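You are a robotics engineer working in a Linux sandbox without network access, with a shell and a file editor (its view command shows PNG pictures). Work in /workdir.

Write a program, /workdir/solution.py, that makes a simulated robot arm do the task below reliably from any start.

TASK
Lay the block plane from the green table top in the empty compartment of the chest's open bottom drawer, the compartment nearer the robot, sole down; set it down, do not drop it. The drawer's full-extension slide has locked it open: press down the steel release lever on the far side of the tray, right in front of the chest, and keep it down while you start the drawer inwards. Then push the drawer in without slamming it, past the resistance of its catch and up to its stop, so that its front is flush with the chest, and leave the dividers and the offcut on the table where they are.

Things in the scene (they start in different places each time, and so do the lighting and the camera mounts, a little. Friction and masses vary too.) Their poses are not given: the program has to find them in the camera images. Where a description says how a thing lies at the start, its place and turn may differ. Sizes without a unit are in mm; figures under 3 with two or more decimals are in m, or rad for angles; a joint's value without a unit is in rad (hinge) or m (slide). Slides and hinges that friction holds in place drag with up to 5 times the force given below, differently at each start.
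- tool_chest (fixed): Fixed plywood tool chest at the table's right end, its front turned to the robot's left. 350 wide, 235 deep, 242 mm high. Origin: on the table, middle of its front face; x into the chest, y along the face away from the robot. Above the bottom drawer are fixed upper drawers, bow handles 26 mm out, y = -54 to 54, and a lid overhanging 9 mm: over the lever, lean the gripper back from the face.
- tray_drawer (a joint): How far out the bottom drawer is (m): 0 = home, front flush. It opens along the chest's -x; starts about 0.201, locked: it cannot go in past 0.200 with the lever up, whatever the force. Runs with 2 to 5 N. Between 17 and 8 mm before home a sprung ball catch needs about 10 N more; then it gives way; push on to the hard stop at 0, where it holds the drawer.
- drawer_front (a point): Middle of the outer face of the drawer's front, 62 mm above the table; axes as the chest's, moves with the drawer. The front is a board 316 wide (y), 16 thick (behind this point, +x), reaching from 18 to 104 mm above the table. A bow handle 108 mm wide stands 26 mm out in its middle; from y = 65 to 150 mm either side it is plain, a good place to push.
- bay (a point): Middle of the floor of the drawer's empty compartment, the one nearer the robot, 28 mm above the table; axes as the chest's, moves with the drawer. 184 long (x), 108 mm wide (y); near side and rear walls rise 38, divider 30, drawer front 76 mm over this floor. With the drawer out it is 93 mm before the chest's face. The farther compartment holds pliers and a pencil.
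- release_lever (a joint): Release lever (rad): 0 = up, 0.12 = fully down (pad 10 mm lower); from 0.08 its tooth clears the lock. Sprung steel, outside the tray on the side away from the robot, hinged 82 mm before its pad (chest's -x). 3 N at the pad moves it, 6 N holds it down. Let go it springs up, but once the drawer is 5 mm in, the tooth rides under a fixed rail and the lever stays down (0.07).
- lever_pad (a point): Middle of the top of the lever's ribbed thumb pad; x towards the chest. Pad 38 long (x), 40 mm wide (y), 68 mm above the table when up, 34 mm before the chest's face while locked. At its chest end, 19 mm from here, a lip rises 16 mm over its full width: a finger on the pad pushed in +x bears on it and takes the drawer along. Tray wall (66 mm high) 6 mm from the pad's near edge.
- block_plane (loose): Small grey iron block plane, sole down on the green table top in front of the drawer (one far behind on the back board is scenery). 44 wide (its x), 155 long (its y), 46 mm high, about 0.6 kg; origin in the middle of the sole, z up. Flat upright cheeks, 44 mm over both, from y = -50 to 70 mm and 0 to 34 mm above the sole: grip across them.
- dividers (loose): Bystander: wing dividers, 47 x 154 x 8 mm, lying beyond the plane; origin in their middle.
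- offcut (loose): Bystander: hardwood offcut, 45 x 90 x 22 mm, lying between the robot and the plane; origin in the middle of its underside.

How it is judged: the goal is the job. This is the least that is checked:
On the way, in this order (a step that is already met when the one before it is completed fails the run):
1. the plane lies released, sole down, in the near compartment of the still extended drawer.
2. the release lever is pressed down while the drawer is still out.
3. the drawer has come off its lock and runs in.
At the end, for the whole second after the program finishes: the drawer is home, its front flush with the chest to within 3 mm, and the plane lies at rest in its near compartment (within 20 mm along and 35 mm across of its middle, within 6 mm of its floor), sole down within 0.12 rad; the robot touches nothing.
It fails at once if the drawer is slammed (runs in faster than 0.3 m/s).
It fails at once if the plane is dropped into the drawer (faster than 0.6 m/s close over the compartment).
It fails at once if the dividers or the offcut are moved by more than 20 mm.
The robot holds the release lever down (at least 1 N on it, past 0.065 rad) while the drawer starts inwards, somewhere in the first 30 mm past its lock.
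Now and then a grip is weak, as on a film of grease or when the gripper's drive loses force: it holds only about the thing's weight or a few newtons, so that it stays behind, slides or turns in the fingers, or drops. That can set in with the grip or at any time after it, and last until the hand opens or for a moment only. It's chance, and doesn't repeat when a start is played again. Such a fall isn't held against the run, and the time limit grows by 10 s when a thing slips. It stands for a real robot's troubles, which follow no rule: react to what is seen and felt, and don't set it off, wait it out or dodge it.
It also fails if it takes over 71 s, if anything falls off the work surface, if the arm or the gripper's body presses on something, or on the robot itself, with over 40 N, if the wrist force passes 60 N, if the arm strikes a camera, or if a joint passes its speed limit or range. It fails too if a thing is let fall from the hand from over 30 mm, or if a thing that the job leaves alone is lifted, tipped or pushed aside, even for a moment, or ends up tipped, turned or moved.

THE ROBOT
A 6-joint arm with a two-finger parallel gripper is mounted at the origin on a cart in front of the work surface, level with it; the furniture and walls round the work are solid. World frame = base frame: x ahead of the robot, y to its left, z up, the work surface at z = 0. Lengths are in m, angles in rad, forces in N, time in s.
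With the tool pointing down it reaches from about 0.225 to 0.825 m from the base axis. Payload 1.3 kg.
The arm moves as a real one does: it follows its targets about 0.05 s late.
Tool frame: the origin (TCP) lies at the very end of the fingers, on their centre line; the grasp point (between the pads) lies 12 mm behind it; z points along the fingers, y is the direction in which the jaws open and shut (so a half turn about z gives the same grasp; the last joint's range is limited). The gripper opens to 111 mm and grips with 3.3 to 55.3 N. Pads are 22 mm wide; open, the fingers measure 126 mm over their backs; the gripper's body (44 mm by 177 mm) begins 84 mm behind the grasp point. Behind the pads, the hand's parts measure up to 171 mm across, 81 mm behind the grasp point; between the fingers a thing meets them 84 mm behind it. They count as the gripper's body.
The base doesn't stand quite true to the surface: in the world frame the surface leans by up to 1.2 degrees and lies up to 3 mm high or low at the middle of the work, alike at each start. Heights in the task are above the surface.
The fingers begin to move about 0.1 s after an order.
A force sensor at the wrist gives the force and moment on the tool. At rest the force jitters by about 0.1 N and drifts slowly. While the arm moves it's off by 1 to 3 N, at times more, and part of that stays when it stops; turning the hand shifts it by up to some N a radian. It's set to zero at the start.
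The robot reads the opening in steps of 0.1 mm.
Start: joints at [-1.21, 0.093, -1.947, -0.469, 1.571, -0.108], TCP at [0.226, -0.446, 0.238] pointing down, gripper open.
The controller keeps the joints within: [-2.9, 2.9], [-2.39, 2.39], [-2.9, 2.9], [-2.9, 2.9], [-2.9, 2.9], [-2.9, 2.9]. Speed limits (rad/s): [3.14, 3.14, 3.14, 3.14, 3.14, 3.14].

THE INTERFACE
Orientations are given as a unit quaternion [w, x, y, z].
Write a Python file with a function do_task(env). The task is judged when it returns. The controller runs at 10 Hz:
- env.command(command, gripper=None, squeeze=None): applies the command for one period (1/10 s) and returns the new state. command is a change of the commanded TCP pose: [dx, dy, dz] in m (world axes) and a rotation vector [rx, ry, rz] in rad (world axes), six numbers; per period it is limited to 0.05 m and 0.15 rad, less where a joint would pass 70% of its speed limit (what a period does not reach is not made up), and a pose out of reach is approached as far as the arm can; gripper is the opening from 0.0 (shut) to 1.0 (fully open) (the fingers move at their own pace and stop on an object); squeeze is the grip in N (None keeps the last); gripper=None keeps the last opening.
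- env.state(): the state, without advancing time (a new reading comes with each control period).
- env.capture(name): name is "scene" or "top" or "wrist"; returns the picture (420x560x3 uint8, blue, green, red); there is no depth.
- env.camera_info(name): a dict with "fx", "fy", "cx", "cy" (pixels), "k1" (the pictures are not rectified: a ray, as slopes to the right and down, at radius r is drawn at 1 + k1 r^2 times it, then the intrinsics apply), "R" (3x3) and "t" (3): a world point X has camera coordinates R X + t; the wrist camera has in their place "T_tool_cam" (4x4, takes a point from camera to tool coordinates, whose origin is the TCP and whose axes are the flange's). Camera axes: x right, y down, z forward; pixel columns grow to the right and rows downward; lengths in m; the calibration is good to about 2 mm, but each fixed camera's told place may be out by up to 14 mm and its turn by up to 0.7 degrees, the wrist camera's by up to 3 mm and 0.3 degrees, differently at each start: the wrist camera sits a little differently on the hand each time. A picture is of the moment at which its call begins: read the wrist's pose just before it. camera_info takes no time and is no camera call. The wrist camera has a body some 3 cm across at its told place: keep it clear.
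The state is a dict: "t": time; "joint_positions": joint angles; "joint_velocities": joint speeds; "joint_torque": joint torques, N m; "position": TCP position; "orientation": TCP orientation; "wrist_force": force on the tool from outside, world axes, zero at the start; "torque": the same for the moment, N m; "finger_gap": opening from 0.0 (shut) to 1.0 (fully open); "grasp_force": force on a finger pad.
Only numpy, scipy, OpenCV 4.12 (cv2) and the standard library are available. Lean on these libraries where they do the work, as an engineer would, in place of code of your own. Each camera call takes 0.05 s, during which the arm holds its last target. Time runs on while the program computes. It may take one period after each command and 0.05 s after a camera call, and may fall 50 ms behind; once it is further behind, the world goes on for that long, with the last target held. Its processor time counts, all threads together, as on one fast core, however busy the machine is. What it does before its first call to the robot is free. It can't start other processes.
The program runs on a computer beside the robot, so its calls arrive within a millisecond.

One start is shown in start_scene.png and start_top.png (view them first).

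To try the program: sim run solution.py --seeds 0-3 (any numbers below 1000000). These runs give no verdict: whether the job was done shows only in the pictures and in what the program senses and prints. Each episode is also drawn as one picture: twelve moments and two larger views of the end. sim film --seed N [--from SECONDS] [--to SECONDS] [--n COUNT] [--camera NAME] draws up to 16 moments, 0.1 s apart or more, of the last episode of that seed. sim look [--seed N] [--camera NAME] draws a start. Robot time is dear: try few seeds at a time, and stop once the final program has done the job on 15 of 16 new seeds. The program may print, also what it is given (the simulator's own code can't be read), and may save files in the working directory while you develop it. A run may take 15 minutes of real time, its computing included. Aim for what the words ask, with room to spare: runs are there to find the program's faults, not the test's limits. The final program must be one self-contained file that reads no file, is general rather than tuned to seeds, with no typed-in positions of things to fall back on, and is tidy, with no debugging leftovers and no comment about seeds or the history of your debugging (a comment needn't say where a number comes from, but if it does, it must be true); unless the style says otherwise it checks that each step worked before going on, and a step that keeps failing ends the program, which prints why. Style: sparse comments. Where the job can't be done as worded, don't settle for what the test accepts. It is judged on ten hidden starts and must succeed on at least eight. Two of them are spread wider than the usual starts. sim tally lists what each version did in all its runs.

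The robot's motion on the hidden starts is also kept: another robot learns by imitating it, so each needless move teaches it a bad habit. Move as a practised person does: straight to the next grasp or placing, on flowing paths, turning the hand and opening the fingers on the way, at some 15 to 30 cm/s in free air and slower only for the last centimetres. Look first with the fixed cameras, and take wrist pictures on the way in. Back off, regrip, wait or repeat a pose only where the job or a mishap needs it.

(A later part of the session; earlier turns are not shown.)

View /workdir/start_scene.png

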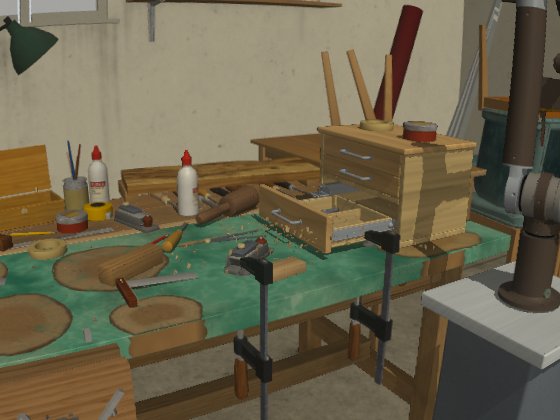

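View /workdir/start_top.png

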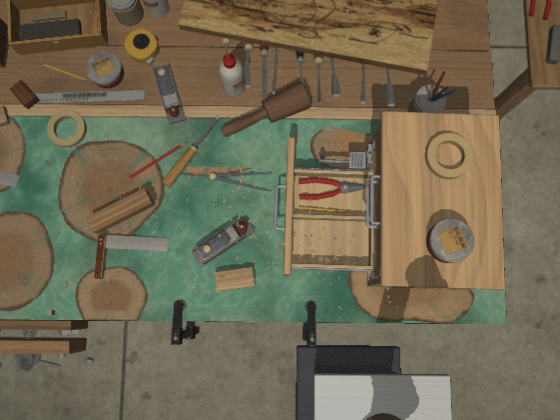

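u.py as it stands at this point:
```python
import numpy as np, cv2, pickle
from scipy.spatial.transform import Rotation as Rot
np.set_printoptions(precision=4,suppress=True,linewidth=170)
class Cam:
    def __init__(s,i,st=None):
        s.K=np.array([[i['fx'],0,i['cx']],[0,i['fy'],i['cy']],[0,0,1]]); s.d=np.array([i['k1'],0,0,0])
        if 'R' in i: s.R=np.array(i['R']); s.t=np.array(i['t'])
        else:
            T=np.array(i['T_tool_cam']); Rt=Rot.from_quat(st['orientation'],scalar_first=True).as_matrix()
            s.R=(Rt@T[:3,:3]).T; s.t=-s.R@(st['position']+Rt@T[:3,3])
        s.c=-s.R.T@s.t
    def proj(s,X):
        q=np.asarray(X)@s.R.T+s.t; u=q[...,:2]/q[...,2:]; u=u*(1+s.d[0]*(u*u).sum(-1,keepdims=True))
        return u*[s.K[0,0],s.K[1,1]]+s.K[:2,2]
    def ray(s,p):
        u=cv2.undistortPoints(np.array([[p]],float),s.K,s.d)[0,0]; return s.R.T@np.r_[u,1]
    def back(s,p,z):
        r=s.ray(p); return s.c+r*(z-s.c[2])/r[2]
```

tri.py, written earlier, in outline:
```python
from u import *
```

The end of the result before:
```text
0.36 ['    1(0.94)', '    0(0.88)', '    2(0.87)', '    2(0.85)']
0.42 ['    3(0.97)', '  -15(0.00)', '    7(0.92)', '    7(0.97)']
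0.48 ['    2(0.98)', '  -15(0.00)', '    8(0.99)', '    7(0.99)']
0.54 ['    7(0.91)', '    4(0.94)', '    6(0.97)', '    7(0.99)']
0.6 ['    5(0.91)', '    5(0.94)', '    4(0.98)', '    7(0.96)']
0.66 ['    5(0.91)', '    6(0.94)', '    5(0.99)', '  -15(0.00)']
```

```bash
cd /workdir; cat > arm.py <<'E'
from u import *
L,P=pickle.load(open('d/survey0.pkl','rb'))
C={i:Cam(p[2],p[1]) for i,p in enumerate(P)}
E=lambda a,t:Rot.from_euler(a,t).as_matrix()
def fk(q):
    R1=E('z',q[0]);R2=R1@E('y',q[1]);R3=R2@E('y',-q[2]);R4=R3@E('y',q[3])
    j4=R1[:,2]*.2061+R1[:,1]*.0537+R2[:,2]*.4106+R3[:,2]*.3373
    return j4,j4+.1582*R4[:,2],R1
j4,w,R1=fk(P[17][1]['joint_positions'])
g=np.mgrid[.25:-.15:-.0005,.2:-.2:-.0005]
X=j4+g[0][...,None]*R1[:,0]+g[1][...,None]*R1[:,1]
a=cv2.remap(P[17][3],C[17].proj(X).astype(np.float32),None,cv2.INTER_CUBIC)
for k in range(0,800,100): a[k,::4]=255;a[::4,k]=255
cv2.circle(a,(400,500),4,(0,0,255),-1);cv2.circle(a,(400,500-316),4,(0,0,255),-1)
b=cv2.resize(P[12][3][40:240,210:410],(800,800),interpolation=cv2.INTER_CUBIC)
cv2.imwrite('m.png',np.hstack([a,b]))
from tri import tri,o,R
print((tri({7:(908,945),18:(235,990)})[0]-o)@R)
E
python3 arm.py | tail -1
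```

View /workdir/m.png

```text
[-0.0009 -0.0516  0.1473]
```

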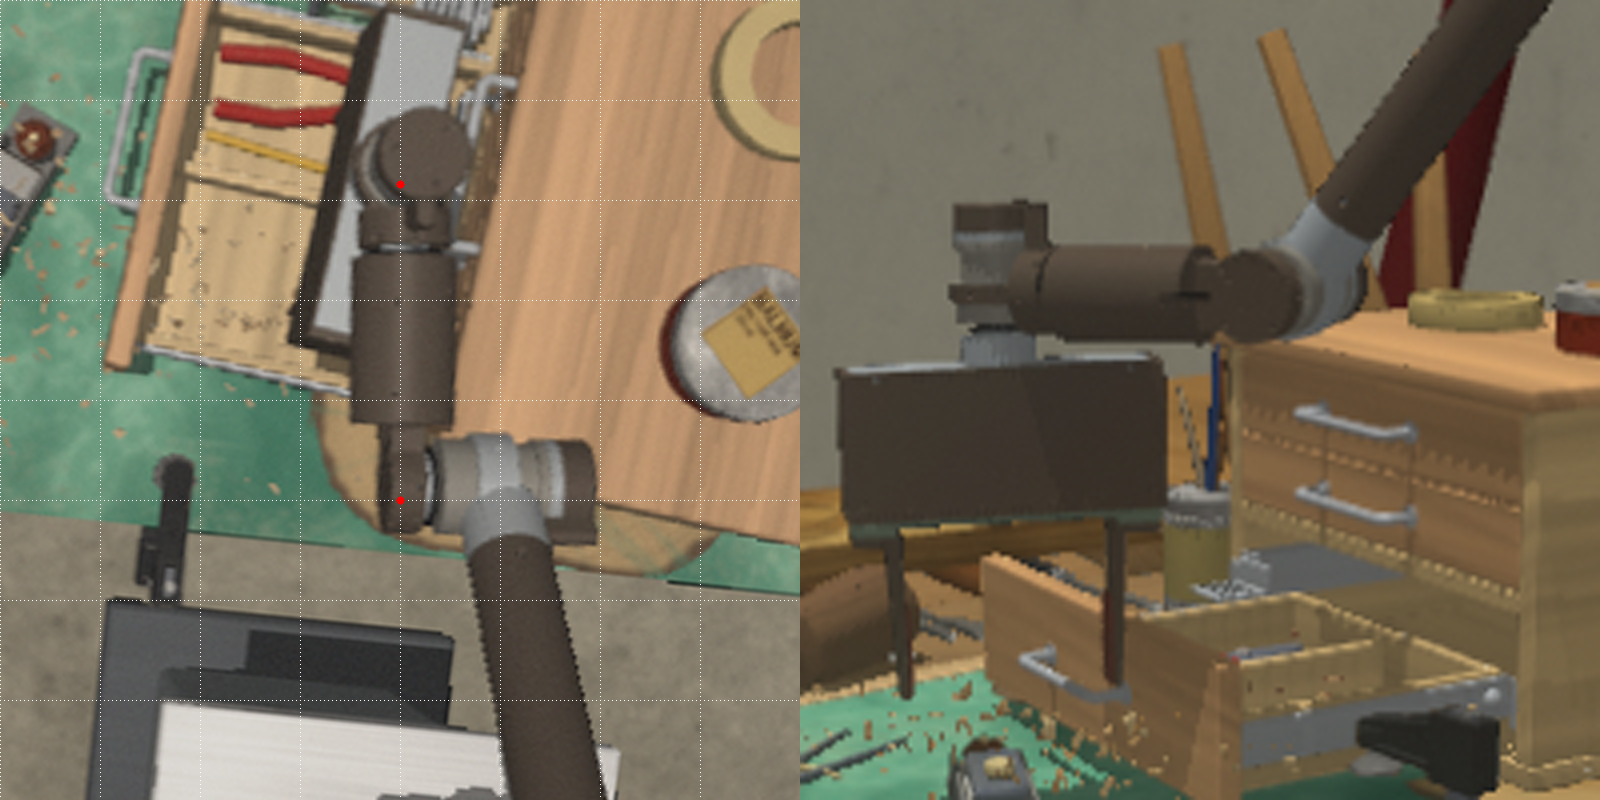

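```bash
cd /workdir; cat > vis.py <<'E'
"""Lay the block plane in the chest's bottom drawer, release the slide's lock and shut the drawer."""
from itertools import product

import cv2
import numpy as np
from scipy.optimize import least_squares
from scipy.spatial.transform import Rotation

cv2.setNumThreads(1)

DT = 0.1
FULL_GAP = 0.111
PLANE_WIDTH = 0.044

# Chest frame, with the drawer locked open.
FRONT_X = -0.201
FRONT_TOP = 0.104
BAY = np.array([-0.093, -0.076, 0.028])
PAD = np.array([-0.034, 0.118, 0.068])

# Models are boxes: (low corner, high corner, colour channel it stands out in, or None if it only hides).
STEEL, WOOD = 0, 1
FRONT = [((FRONT_X, -0.158, 0.018), (FRONT_X + 0.016, 0.158, FRONT_TOP), WOOD),
         ((FRONT_X - 0.028, -0.058, 0.055), (FRONT_X, 0.058, 0.069), None),
         ((FRONT_X + 0.016, -0.143, 0.020), (0.0, 0.098, 0.066), None)]
DRAWER = FRONT + [((-0.053, 0.098, 0.066), (-0.015, 0.138, 0.068), STEEL),
                  ((-0.015, 0.098, 0.060), (0.0, 0.160, 0.085), None),
                  ((-0.009, -0.178, 0.0), (0.235, 0.178, 0.242), None)]
PLANE = [((-0.022, -0.0775, 0.0), (0.022, 0.0775, 0.008), STEEL),
         ((-0.022, -0.050, 0.0), (0.022, 0.070, 0.034), STEEL),
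         ((-0.011, -0.072, 0.012), (0.011, -0.050, 0.034), None),
         ((-0.012, 0.025, 0.034), (0.012, 0.055, 0.047), None)]


class Failure(Exception):
    pass


class Pose:
    def __init__(self, t, R):
        self.t, self.R = np.array(t, float), np.array(R, float)

    @staticmethod
    def level(t, yaw):
        return Pose(t, Rotation.from_euler("z", yaw).as_matrix())

    @property
    def yaw(self):
        return np.arctan2(-self.R[0, 1], self.R[1, 1])

    def __call__(self, points):
        return np.asarray(points) @ self.R.T + self.t

    def __mul__(self, other):
        return Pose(self(other.t), self.R @ other.R)

    def inv(self):
        return Pose(-self.t @ self.R, self.R.T)

    def nudged(self, d):
        return self * Pose(d[:3], Rotation.from_rotvec(d[3:]).as_matrix())


def tool_pose(state):
    return Pose(state["position"], Rotation.from_quat(np.roll(state["orientation"], -1)).as_matrix())


def corners(box):
    return np.array(list(product(*zip(box[0], box[1]))))


def hand_boxes(gap):
    return [((-0.014, gap / 2, -0.093), (0.014, gap / 2 + 0.016, 0.004), None),
            ((-0.014, -gap / 2 - 0.016, -0.093), (0.014, -gap / 2, 0.004), None)]


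class View:
    """A picture as two colour ratios, which shadows leave alone, with the camera that took it."""

    def __init__(self, image, info, state):
        b, g, r = cv2.split(cv2.log(image.astype(np.float32) + 6))
        self.colour = cv2.merge([b - g - 0.4 * np.maximum(g - r, 0), r - g])
        self.focal = np.array([info["fx"], info["fy"]])
        self.centre = np.array([info["cx"], info["cy"]])
        self.k1 = info["k1"]
        self.size = np.array(image.shape[1::-1], float)
        self.hidden = []
        if "T_tool_cam" in info:
            T, tool = np.array(info["T_tool_cam"]), tool_pose(state)
            self.to_camera = (tool * Pose(T[:3, 3], T[:3, :3])).inv()
            self.hide(hand_boxes(state["finger_gap"] * FULL_GAP), tool)
            self.size[1] = min(self.size[1], self.project(tool((0.022, 0, -0.093)))[1])
        else:
            self.to_camera = Pose(info["t"], info["R"])

    def slopes(self, points):
        p = self.to_camera(points)
        return p[..., :2] / np.maximum(p[..., 2:], 0.01)

    def pixels(self, slopes):
        r2 = np.minimum((slopes ** 2).sum(-1, keepdims=True), 1.4)
        return slopes * (1 + self.k1 * r2) * self.focal + self.centre

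    def project(self, points):
        return self.pixels(self.slopes(points))

    def sample(self, pixels):
        return cv2.remap(self.colour, pixels.astype(np.float32), None, cv2.INTER_LINEAR,
                         borderMode=cv2.BORDER_REPLICATE)

    def hull(self, box, pose):
        points = corners(box)
        slopes = self.slopes(pose(points)).astype(np.float32)
        order = cv2.convexHull(slopes, returnPoints=False).ravel()
        return points[order], slopes[order]

    def hide(self, model, pose):
        self.hidden += [self.hull(box, pose)[1] for box in model]

    def outline(self, model, pose):
        """Visible silhouette points (model frame), their outward normals in the picture, and channels."""
        hulls = [self.hull(box, pose) for box in model]
        covers = [slopes for _, slopes in hulls] + self.hidden
        found = []
        for (ring, slopes), (_, _, channel) in zip(hulls, model):
            if channel is None:
                continue
            for i in range(len(ring)):
                count = int(np.sqrt(np.linalg.norm(ring[i] - ring[i - 1])) * 45)
                points = np.linspace(ring[i - 1], ring[i], count + 2)[1:-1]
                dx, dy = slopes[i] - slopes[i - 1]
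                normal = np.array([dy, -dx]) / np.hypot(dx, dy)
                outside = self.slopes(pose(points)) + 1.5 * normal / self.focal
                pixels = self.pixels(outside)
                framed = ((pixels > 5) & (pixels < self.size - 5)).all(1)
                found += [np.r_[p, normal, channel] for p, o in zip(points[framed], outside[framed])
                          if all(cv2.pointPolygonTest(c, tuple(o), False) < 0 for c in covers)]
        found = np.reshape(found, (-1, 6))
        return found[:, :3], found[:, 3:5], found[:, 5].astype(int)

    def contrast(self, pixels, normals, channels, span):
        step = self.sample(pixels - span * normals) - self.sample(pixels + span * normals)
        return step[:, np.arange(len(channels)), channels]

    def search(self, model, pose, reach, turn):
        """Best pose on a grid of level shifts and turns round the given one."""
        ticks = np.arange(-reach, reach + 1e-6, 0.003)
        shifts = np.array(list(product(ticks, ticks, [0])))
        span = max(0.003 * self.focal[0] / np.linalg.norm(self.to_camera(pose.t)), 1.5)
        best, top = pose, 0
        for angle in np.linspace(-turn, turn, 2 * round(turn / 0.03) + 1):
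            turned = Pose(pose.t, Pose.level(pose.t, angle).R @ pose.R)
            points, normals, channels = self.outline(model, turned)
            if len(points):
                pixels = self.project(turned(points) + shifts[:, None])
                score = self.contrast(pixels, normals, channels, span).clip(-0.1, 0.4).mean(1)
                if score.max() > top:
                    best, top = Pose(pose.t + shifts[score.argmax()], turned.R), score.max()
        return best

    def fit(self, model, prior, sigma, windows=(6, 3, 2)):
        """Pull the model's outline onto the picture's edges; returns the pose and the share that agrees."""
        sigma = np.array(sigma, float)
        basis = np.diag(sigma)[:, sigma > 0]
        x, pose = np.zeros(basis.shape[1]), prior
        for window in windows:
            points, normals, channels = self.outline(model, pose)
            if len(points) < 15:
                return prior, 0.0
            offsets = np.arange(-window, window + 0.1, 0.25)[:, None]
            pixels = self.project(pose(points))
            step = self.contrast(pixels + offsets[..., None] * normals, normals, channels, 1.2)
            peak = offsets[(step * (1 - 0.3 * (offsets / window) ** 2)).argmax(0), 0]
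            weight = (step - 0.5 * step.max(0)).clip(1e-6) * (abs(offsets - peak) < 2)
            edges = pixels + np.average(offsets + 0 * weight, 0, weight)[:, None] * normals
            seen = step.max(0) > 0.18

            def misses(x):
                return ((self.project(prior.nudged(basis @ x)(points)) - edges) * normals).sum(1)[seen]

            x = least_squares(lambda x: np.r_[misses(x), x], x, loss="soft_l1", max_nfev=8).x
            pose = prior.nudged(basis @ x)
        return pose, (abs(misses(x)) < 1.5).sum() / len(points)

    def match(self, sketch, height, area, yaws):
        """Slide and turn a sketch of coloured rectangles over the picture, flattened at a height."""
        cell = 0.004
        y, x = np.meshgrid(np.arange(*area[1], cell), np.arange(*area[0], cell), indexing="ij")
        flat = self.sample(self.project(np.dstack([x, y, np.full_like(x, height)])))
        best, top = None, -1
        for yaw in yaws:
            R = Pose.level((0, 0, 0), yaw).R[:2, :2]
            shapes = [np.array([(x0, y0), (x1, y0), (x1, y1), (x0, y1)]) @ R.T / cell
                      for (x0, x1), (y0, y1), _ in sketch]
            low = np.floor(shapes[0].min(0))
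            w, h = np.ceil(shapes[0].max(0) - low).astype(int) + 1
            canvas = np.zeros((h, w, 3), np.float32)
            for shape, (_, _, colour) in zip(shapes, sketch):
                cv2.fillConvexPoly(canvas, np.int32((shape - low) * 16), (*colour, 1), shift=4)
            mask = canvas[..., 2:]
            template = (canvas[..., :2] - canvas[..., :2].sum((0, 1)) / mask.sum()) * mask
            score = cv2.matchTemplate(flat, template, cv2.TM_CCORR)
            _, value, _, (i, j) = cv2.minMaxLoc(score / (template ** 2).sum())
            if value > top:
                best, top = Pose.level((x[j, i] - low[0] * cell, y[j, i] - low[1] * cell, 0), yaw), value
        return best, top
E
cat > t1.py <<'E'
from vis import *
import pickle
L,P=pickle.load(open('d/survey0.pkl','rb'))
D=pickle.load(open('d/s1.pkl','rb'))
r=[]
for im,i,s in [(D['top'],D['top_i'],None),(cv2.imread('d/top_4.png'),D['top_i'],None),(P[7][3],P[7][2],P[7][1]),(P[11][3],P[11][2],P[11][1])]:
    v=View(im,i,s); r.append(np.vstack([(v.colour[...,0]+.7)*255,(v.colour[...,1]+.7)*160]).clip(0,255))
cv2.imwrite('m.png',np.hstack(r))
v=View(D['top'],D['top_i'],None)
for n,p in dict(green=(300,560),body=(410,680),knob=(450,572),screw=(395,715),front=(625,450),tray=(760,600),pad=(880,255),lid=(1100,400),slab=(1000,880)).items(): print(n,v.colour[60+p[1]//4,150+p[0]//4])
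E
python3 t1.py
```

View /workdir/m.png

```text
green [-0.34986228 -0.31259823]
body [0.01886845 0.03738785]
knob [-0.32277322  0.574286  ]
screw [-0.29310226  0.13150215]
front [-0.3617897   0.23262262]
tray [-0.3169117   0.14351225]
pad [-0.05264378  0.02531767]
lid [-0.3633194   0.22974443]
slab [-0.3578372   0.23767185]
[ WARN:0@0.356] global loadsave.cpp:1063 imwrite_ Unsupported depth image for selected encoder is fallbacked to CV_8U.
```

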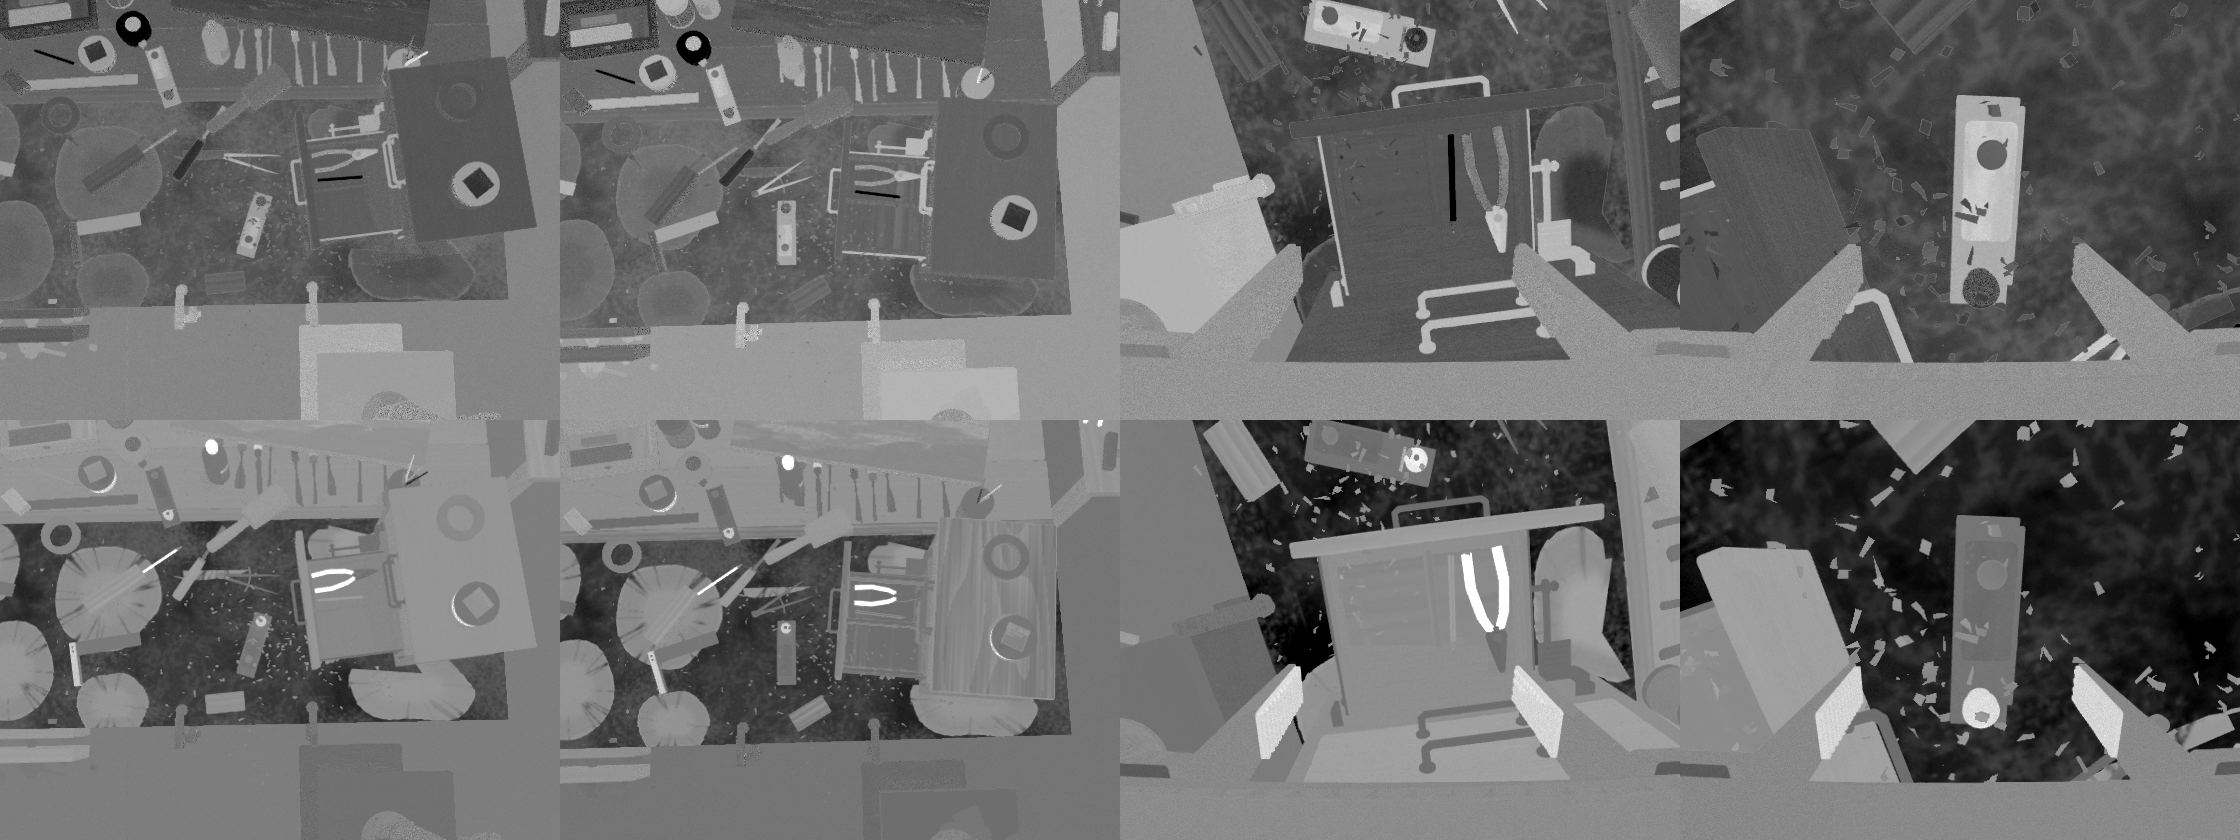

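```bash
cd /workdir; python3 - <<'E'
s=open('vis.py').read()
s=s.replace('''

class Failure''','''
# Sketches from above are rectangles: (x range, y range, colour); the first is the background.
GREEN, GREY, TIMBER, RED = (-0.4, -0.38), (0.0, 0.0), (-0.35, 0.2), (-0.33, 0.6)
PLANE_SKETCH = [((-0.036, 0.036), (-0.092, 0.092), GREEN),
                ((-0.021, 0.021), (-0.076, 0.076), GREY),
                ((-0.009, 0.009), (-0.070, -0.052), RED),
                ((-0.006, 0.006), (0.031, 0.043), TIMBER)]
DRAWER_SKETCH = [((-0.245, -0.010), (-0.185, 0.180), GREEN),
                 ((-0.185, -0.010), (-0.137, 0.090), TIMBER),
                 ((-0.200, -0.186), (-0.157, 0.157), TIMBER),
                 ((-0.230, -0.227), (-0.054, 0.054), GREY),
                 ((-0.056, -0.018), (0.094, 0.132), GREY)]


class Failure''',1)
s+='''

def find_chest(top):
    chest, score = top.match(DRAWER_SKETCH, 0.09, ((0.2, 0.95), (-0.2, 0.5)), np.radians(np.arange(-122, -57, 4)))
    chest = top.search(DRAWER, chest, 0.009, 0.03)
    chest, share = top.fit(DRAWER, chest, (0.01, 0.01, 0, 0, 0, 0.05), (3, 2))
    return chest, score, share


def find_plane(top):
    plane, score = top.match(PLANE_SKETCH, 0.02, ((0.22, 0.82), (0.0, 0.75)), np.radians(np.arange(0, 360, 8)))
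    plane, share = top.fit(PLANE, plane, (0.01, 0.01, 0, 0, 0, 0.1), (3, 2))
    return plane, score, share
'''
open('vis.py','w').write(s)
E
for s in $(seq 26 49); do f=$(sim look --seed $s --camera top | awk '{print $2}'); mv $f d/top_$s.png; done
cat > dr.py <<'E'
import cv2,numpy as np
def draw(im,v,model,pose,k=1,col=(0,0,255)):
    p,n,c=v.outline(model,pose)
    for a,b in zip(v.project(pose(p)),n):
        a=(a+.5)*k-.5; cv2.line(im,tuple(np.int32(a.round())),tuple(np.int32((a+b*2*k).round())),col)
def tile(r,n,f='m.png'):
    r=list(r)
    while len(r)%n: r.append(r[0]*0)
    cv2.imwrite(f,np.vstack([np.hstack(r[i:i+n]) for i in range(0,len(r),n)]))
E
cat > t2.py <<'E'
from vis import *
from dr import *
import pickle,time
np.set_printoptions(precision=4,suppress=True)
D=pickle.load(open('d/s0.pkl','rb'));r=[]
for s in range(2,50):
    im=cv2.imread('d/top_%d.png'%s); t=time.process_time();v=View(im,D['top_i'],None)
    c,a,b=find_chest(v);t1=time.process_time();p,d,e=find_plane(v)
    print(s,c.t[:2],'%.0f %.2f %.2f'%(np.degrees(c.yaw),a,b),p.t[:2],'%.0f %.2f %.2f'%(np.degrees(p.yaw-c.yaw),d,e),c.inv()(p.t)[:2],'%.2f %.2f'%(t1-t,time.process_time()-t1))
    draw(im,v,DRAWER,c);draw(im,v,PLANE,p);cv2.circle(im,tuple(np.int32(v.project(p((0,-.061,.03))))),7,(255,0,0));r.append(im[90:300,140:440])
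tile(r,6)
L,P=pickle.load(open('d/survey0.pkl','rb'));r=[]
v=View(P[0][3],P[0][2],None);c0=find_chest(v)[0];p0=find_plane(v)[0];print(c0.t,c0.yaw,p0.t,p0.yaw)
for i in (6,7,8,9,10,11,13,14,15,18,21):
    t=time.process_time();v=View(P[i][3],P[i][2],P[i][1]);im=cv2.resize(P[i][3],None,fx=1.3,fy=1.3)
    c,a=v.fit(DRAWER,v.search(DRAWER,c0,.036,.03),(.01,.01,.006,0,0,.03));t1=time.process_time()
    p,b=v.fit(PLANE,v.search(PLANE,p0,.036,.03),(.01,.01,.006,0,0,.05))
    print(i,c.t,'%.3f %.2f'%(c.yaw,a),p.t,'%.3f %.2f'%(p.yaw,b),'%.3f %.3f'%(t1-t,time.process_time()-t1))
    draw(im,v,DRAWER,c,1.3);draw(im,v,PLANE,p,1.3);r.append(im)
tile(r,3,'m2.png')
E
python3 t2.py
```

View /workdir/m.png

View /workdir/m2.png

```text
2 [ 0.5689 -0.0197] -94 0.48 0.72 [0.5045 0.5159] -69 0.67 0.97 [-0.529  -0.1055] 0.06 0.09
3 [0.5181 0.0713] -88 0.66 0.91 [0.5745 0.3569] 195 0.58 0.86 [-0.2838  0.0647] 0.05 0.09
4 [0.5476 0.0661] -94 0.45 0.97 [0.4725 0.3946] 186 0.68 0.93 [-0.322  -0.0996] 0.05 0.09
5 [0.5586 0.024 ] -93 0.46 0.78 [0.5501 0.4163] 27 0.63 0.92 [-0.3912 -0.0298] 0.05 0.09
6 [0.5941 0.0829] -95 0.53 0.69 [0.5625 0.4148] 128 0.60 0.76 [-0.3278 -0.0611] 0.05 0.09
7 [0.5992 0.0029] -93 0.55 0.77 [0.4822 0.3382] 31 0.65 0.94 [-0.329  -0.1337] 0.05 0.09
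8 [ 0.5641 -0.017 ] -85 0.36 0.59 [0.53   0.2806] 144 0.65 0.96 [-0.2995 -0.0055] 0.05 0.09
9 [ 0.5765 -0.0017] -88 0.48 0.95 [0.4528 0.4555] -57 0.72 0.84 [-0.4619 -0.1047] 0.05 0.09
10 [0.6102 0.0218] -94 0.52 0.68 [0.5652 0.408 ] 119 0.60 0.91 [-0.3823 -0.0711] 0.05 0.09
11 [0.5148 0.1177] -97 0.66 0.95 [0.4959 0.4715] 90 0.67 0.99 [-0.3487 -0.0623] 0.05 0.09
12 [0.5533 0.0403] -96 0.52 0.77 [0.5084 0.3895] 262 0.72 0.91 [-0.3424 -0.0823] 0.06 0.09
13 [ 0.5683 -0.012 ] -93 0.46 0.80 [0.5273 0.3379] 193 0.59 0.87 [-0.3477 -0.0565] 0.05 0.09
14 [ 0.5338 -0.0271] -84 0.42 0.85 [0.4987 0.4165] 105 0.67 0.84 [-0.4447  0.0139] 0.05 0.09
15 [0.5363 0.0412] -96 0.45 0.95 [0.4067 0.374 ] 200 0.61 0.92 [-0.3173 -0.1641] 0.05 0.09
16 [0.5074 0.0357] -93 0.54 0.88 [0.5506 0.4428] 256 0.72 0.99 [-0.4088  0.0218] 0.05 0.09
17 [0.5931 0.0657] -56 0.41 0.15 [0.4687 0.4284] 65 0.60 0.85 [-0.3698  0.1013] 0.05 0.09
18 [0.584 0.04 ] -95 0.62 0.78 [0.5235 0.4042] 160 0.70 0.93 [-0.3571 -0.0939] 0.05 0.09
19 [0.5754 0.0611] -62 0.40 0.11 [0.4318 0.2835] -7 0.57 0.83 [-0.2639 -0.0209] 0.05 0.09
20 [ 0.5363 -0.0056] -89 0.36 0.74 [0.5969 0.4508] -11 0.61 1.00 [-0.4547  0.0719] 0.05 0.09
21 [ 0.5655 -0.0081] -97 0.42 0.68 [0.5243 0.3151] -57 0.52 0.79 [-0.3152 -0.0827] 0.05 0.09
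22 [0.5482 0.0335] -89 0.45 0.95 [0.505  0.4111] 206 0.71 0.96 [-0.3781 -0.0378] 0.05 0.09
23 [0.5376 0.066 ] -97 0.52 0.80 [0.4385 0.5115] 218 0.70 0.97 [-0.4308 -0.1507] 0.05 0.09
24 [0.6473 0.0558] -57 0.38 0.22 [0.4824 0.4702] 122 0.71 0.88 [-0.4372  0.0882] 0.05 0.09
25 [ 0.5535 -0.001 ] -94 0.43 0.86 [0.5329 0.3176] 150 0.55 0.60 [-0.3167 -0.0404] 0.05 0.09
26 [0.5258 0.0219] -87 0.53 0.91 [0.4335 0.5095] 200 0.67 0.96 [-0.4912 -0.0706] 0.05 0.09
27 [ 0.6049 -0.0063] -94 0.55 0.66 [0.5227 0.3369] 118 0.69 0.80 [-0.336 -0.108] 0.05 0.09
28 [0.5818 0.0165] -95 0.53 0.82 [0.5254 0.3519] 83 0.62 0.93 [-0.3286 -0.0873] 0.05 0.09
29 [ 0.5135 -0.0296] -94 0.45 0.64 [0.5283 0.2996] 246 0.65 0.94 [-0.3295 -0.0067] 0.05 0.09
30 [0.6083 0.0311] -73 0.41 0.30 [0.602  0.3877] 75 0.61 0.84 [-0.3437  0.0954] 0.05 0.09
31 [0.5399 0.0346] -92 0.49 0.95 [0.5235 0.4578] 166 0.72 0.92 [-0.4226 -0.0283] 0.05 0.09
32 [0.5663 0.0471] -93 0.54 0.96 [0.4322 0.3648] -49 0.71 0.93 [-0.3107 -0.1495] 0.05 0.09
33 [ 0.4878 -0.0039] -94 0.48 0.91 [0.5262 0.339 ] 41 0.61 0.90 [-0.3446  0.0173] 0.05 0.09
34 [0.5753 0.0369] -87 0.40 0.95 [0.5012 0.332 ] -51 0.53 0.51 [-0.2991 -0.056 ] 0.05 0.09
35 [0.5194 0.0558] -85 0.53 0.95 [0.6248 0.3912] 181 0.54 0.77 [-0.3238  0.1368] 0.05 0.09
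36 [ 0.5952 -0.0123] -92 0.49 0.74 [0.532  0.3197] 56 0.54 0.95 [-0.3302 -0.072 ] 0.05 0.09
37 [ 0.5639 -0.0037] -89 0.54 0.97 [0.4455 0.2986] 48 0.69 0.94 [-0.3048 -0.1119] 0.05 0.09
38 [0.5542 0.0523] -71 0.35 0.07 [0.4417 0.4659] 243 0.63 0.97 [-0.4276  0.0293] 0.05 0.09
39 [0.5791 0.0444] -92 0.57 0.96 [0.5011 0.4104] 44 0.72 0.96 [-0.3629 -0.0917] 0.05 0.09
40 [0.5203 0.0273] -98 0.53 0.97 [0.4905 0.4142] 191 0.65 0.91 [-0.3796 -0.0805] 0.05 0.09
41 [0.5554 0.0153] -86 0.57 0.97 [0.3563 0.4393] 97 0.64 0.96 [-0.436  -0.1713] 0.05 0.09
42 [ 0.5736 -0.0068] -88 0.49 0.77 [0.5253 0.3491] -67 0.55 0.54 [-0.3576 -0.0331] 0.05 0.09
43 [ 0.5537 -0.0103] -84 0.40 0.96 [0.4842 0.454 ] 136 0.67 0.95 [-0.4689 -0.0246] 0.05 0.09
44 [ 0.5138 -0.0162] -83 0.52 0.92 [0.5411 0.4087] 52 0.71 1.00 [-0.4185  0.0784] 0.05 0.09
45 [0.597  0.0156] -85 0.56 0.89 [0.5287 0.4214] -78 0.67 0.91 [-0.4104 -0.0314] 0.05 0.09
46 [ 0.6017 -0.0402] -87 0.51 0.86 [0.4679 0.383 ] -73 0.72 0.95 [-0.4288 -0.1144] 0.05 0.09
47 [0.517 0.01 ] -94 0.56 0.93 [0.492  0.4529] -81 0.76 0.98 [-0.4401 -0.055 ] 0.05 0.09
48 [ 0.5738 -0.0319] -87 0.52 0.71 [0.5016 0.3021] 136 0.68 0.87 [-0.337  -0.0566] 0.05 0.09
49 [0.6158 0.0774] -61 0.42 0.27 [0.5553 0.2728] -66 0.53 0.85 [-0.1999  0.0433] 0.05 0.09
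[0.512  0.0088 0.    ] -1.6968087213983198 [0.4797 0.313  0.    ] 1.1199465863878333
6 [0.5052 0.0085 0.0016] -1.686 0.96 [ 0.4693  0.3146 -0.0078] 1.130 0.84 0.021 0.021
7 [0.5058 0.008  0.0018] -1.685 0.96 [ 0.4698  0.3119 -0.0024] 1.129 0.94 0.026 0.023
8 [0.5071 0.0075 0.0016] -1.684 0.90 [ 0.4708  0.3111 -0.0018] 1.131 0.96 0.023 0.024
9 [ 0.5061  0.0067 -0.0033] -1.687 0.87 [ 0.4719  0.3109 -0.0002] 1.130 0.94 0.017 0.025
10 [ 0.5074  0.007  -0.0025] -1.687 0.85 [ 0.4727  0.3118 -0.001 ] 1.130 1.00 0.017 0.025
11 [ 0.5053  0.0055 -0.0024] -1.696 0.80 [ 0.4726  0.3123 -0.0016] 1.130 0.92 0.017 0.024
13 [0.506  0.0058 0.    ] -1.697 0.00 [ 0.47    0.3106 -0.0014] 1.126 0.89 0.007 0.024
14 [ 0.5073  0.0062 -0.001 ] -1.687 0.76 [0.4705 0.3108 0.0013] 1.127 0.94 0.020 0.020
15 [0.5072 0.0079 0.0021] -1.685 0.93 [0.4709 0.3122 0.0002] 1.123 1.00 0.024 0.012
18 [0.5    0.0148 0.    ] -1.727 0.00 [0.4797 0.313  0.    ] 1.120 0.00 0.007 0.002
21 [ 0.4999  0.0036 -0.0007] -1.695 0.63 [0.4698 0.3108 0.0022] 1.122 0.92 0.025 0.023
```

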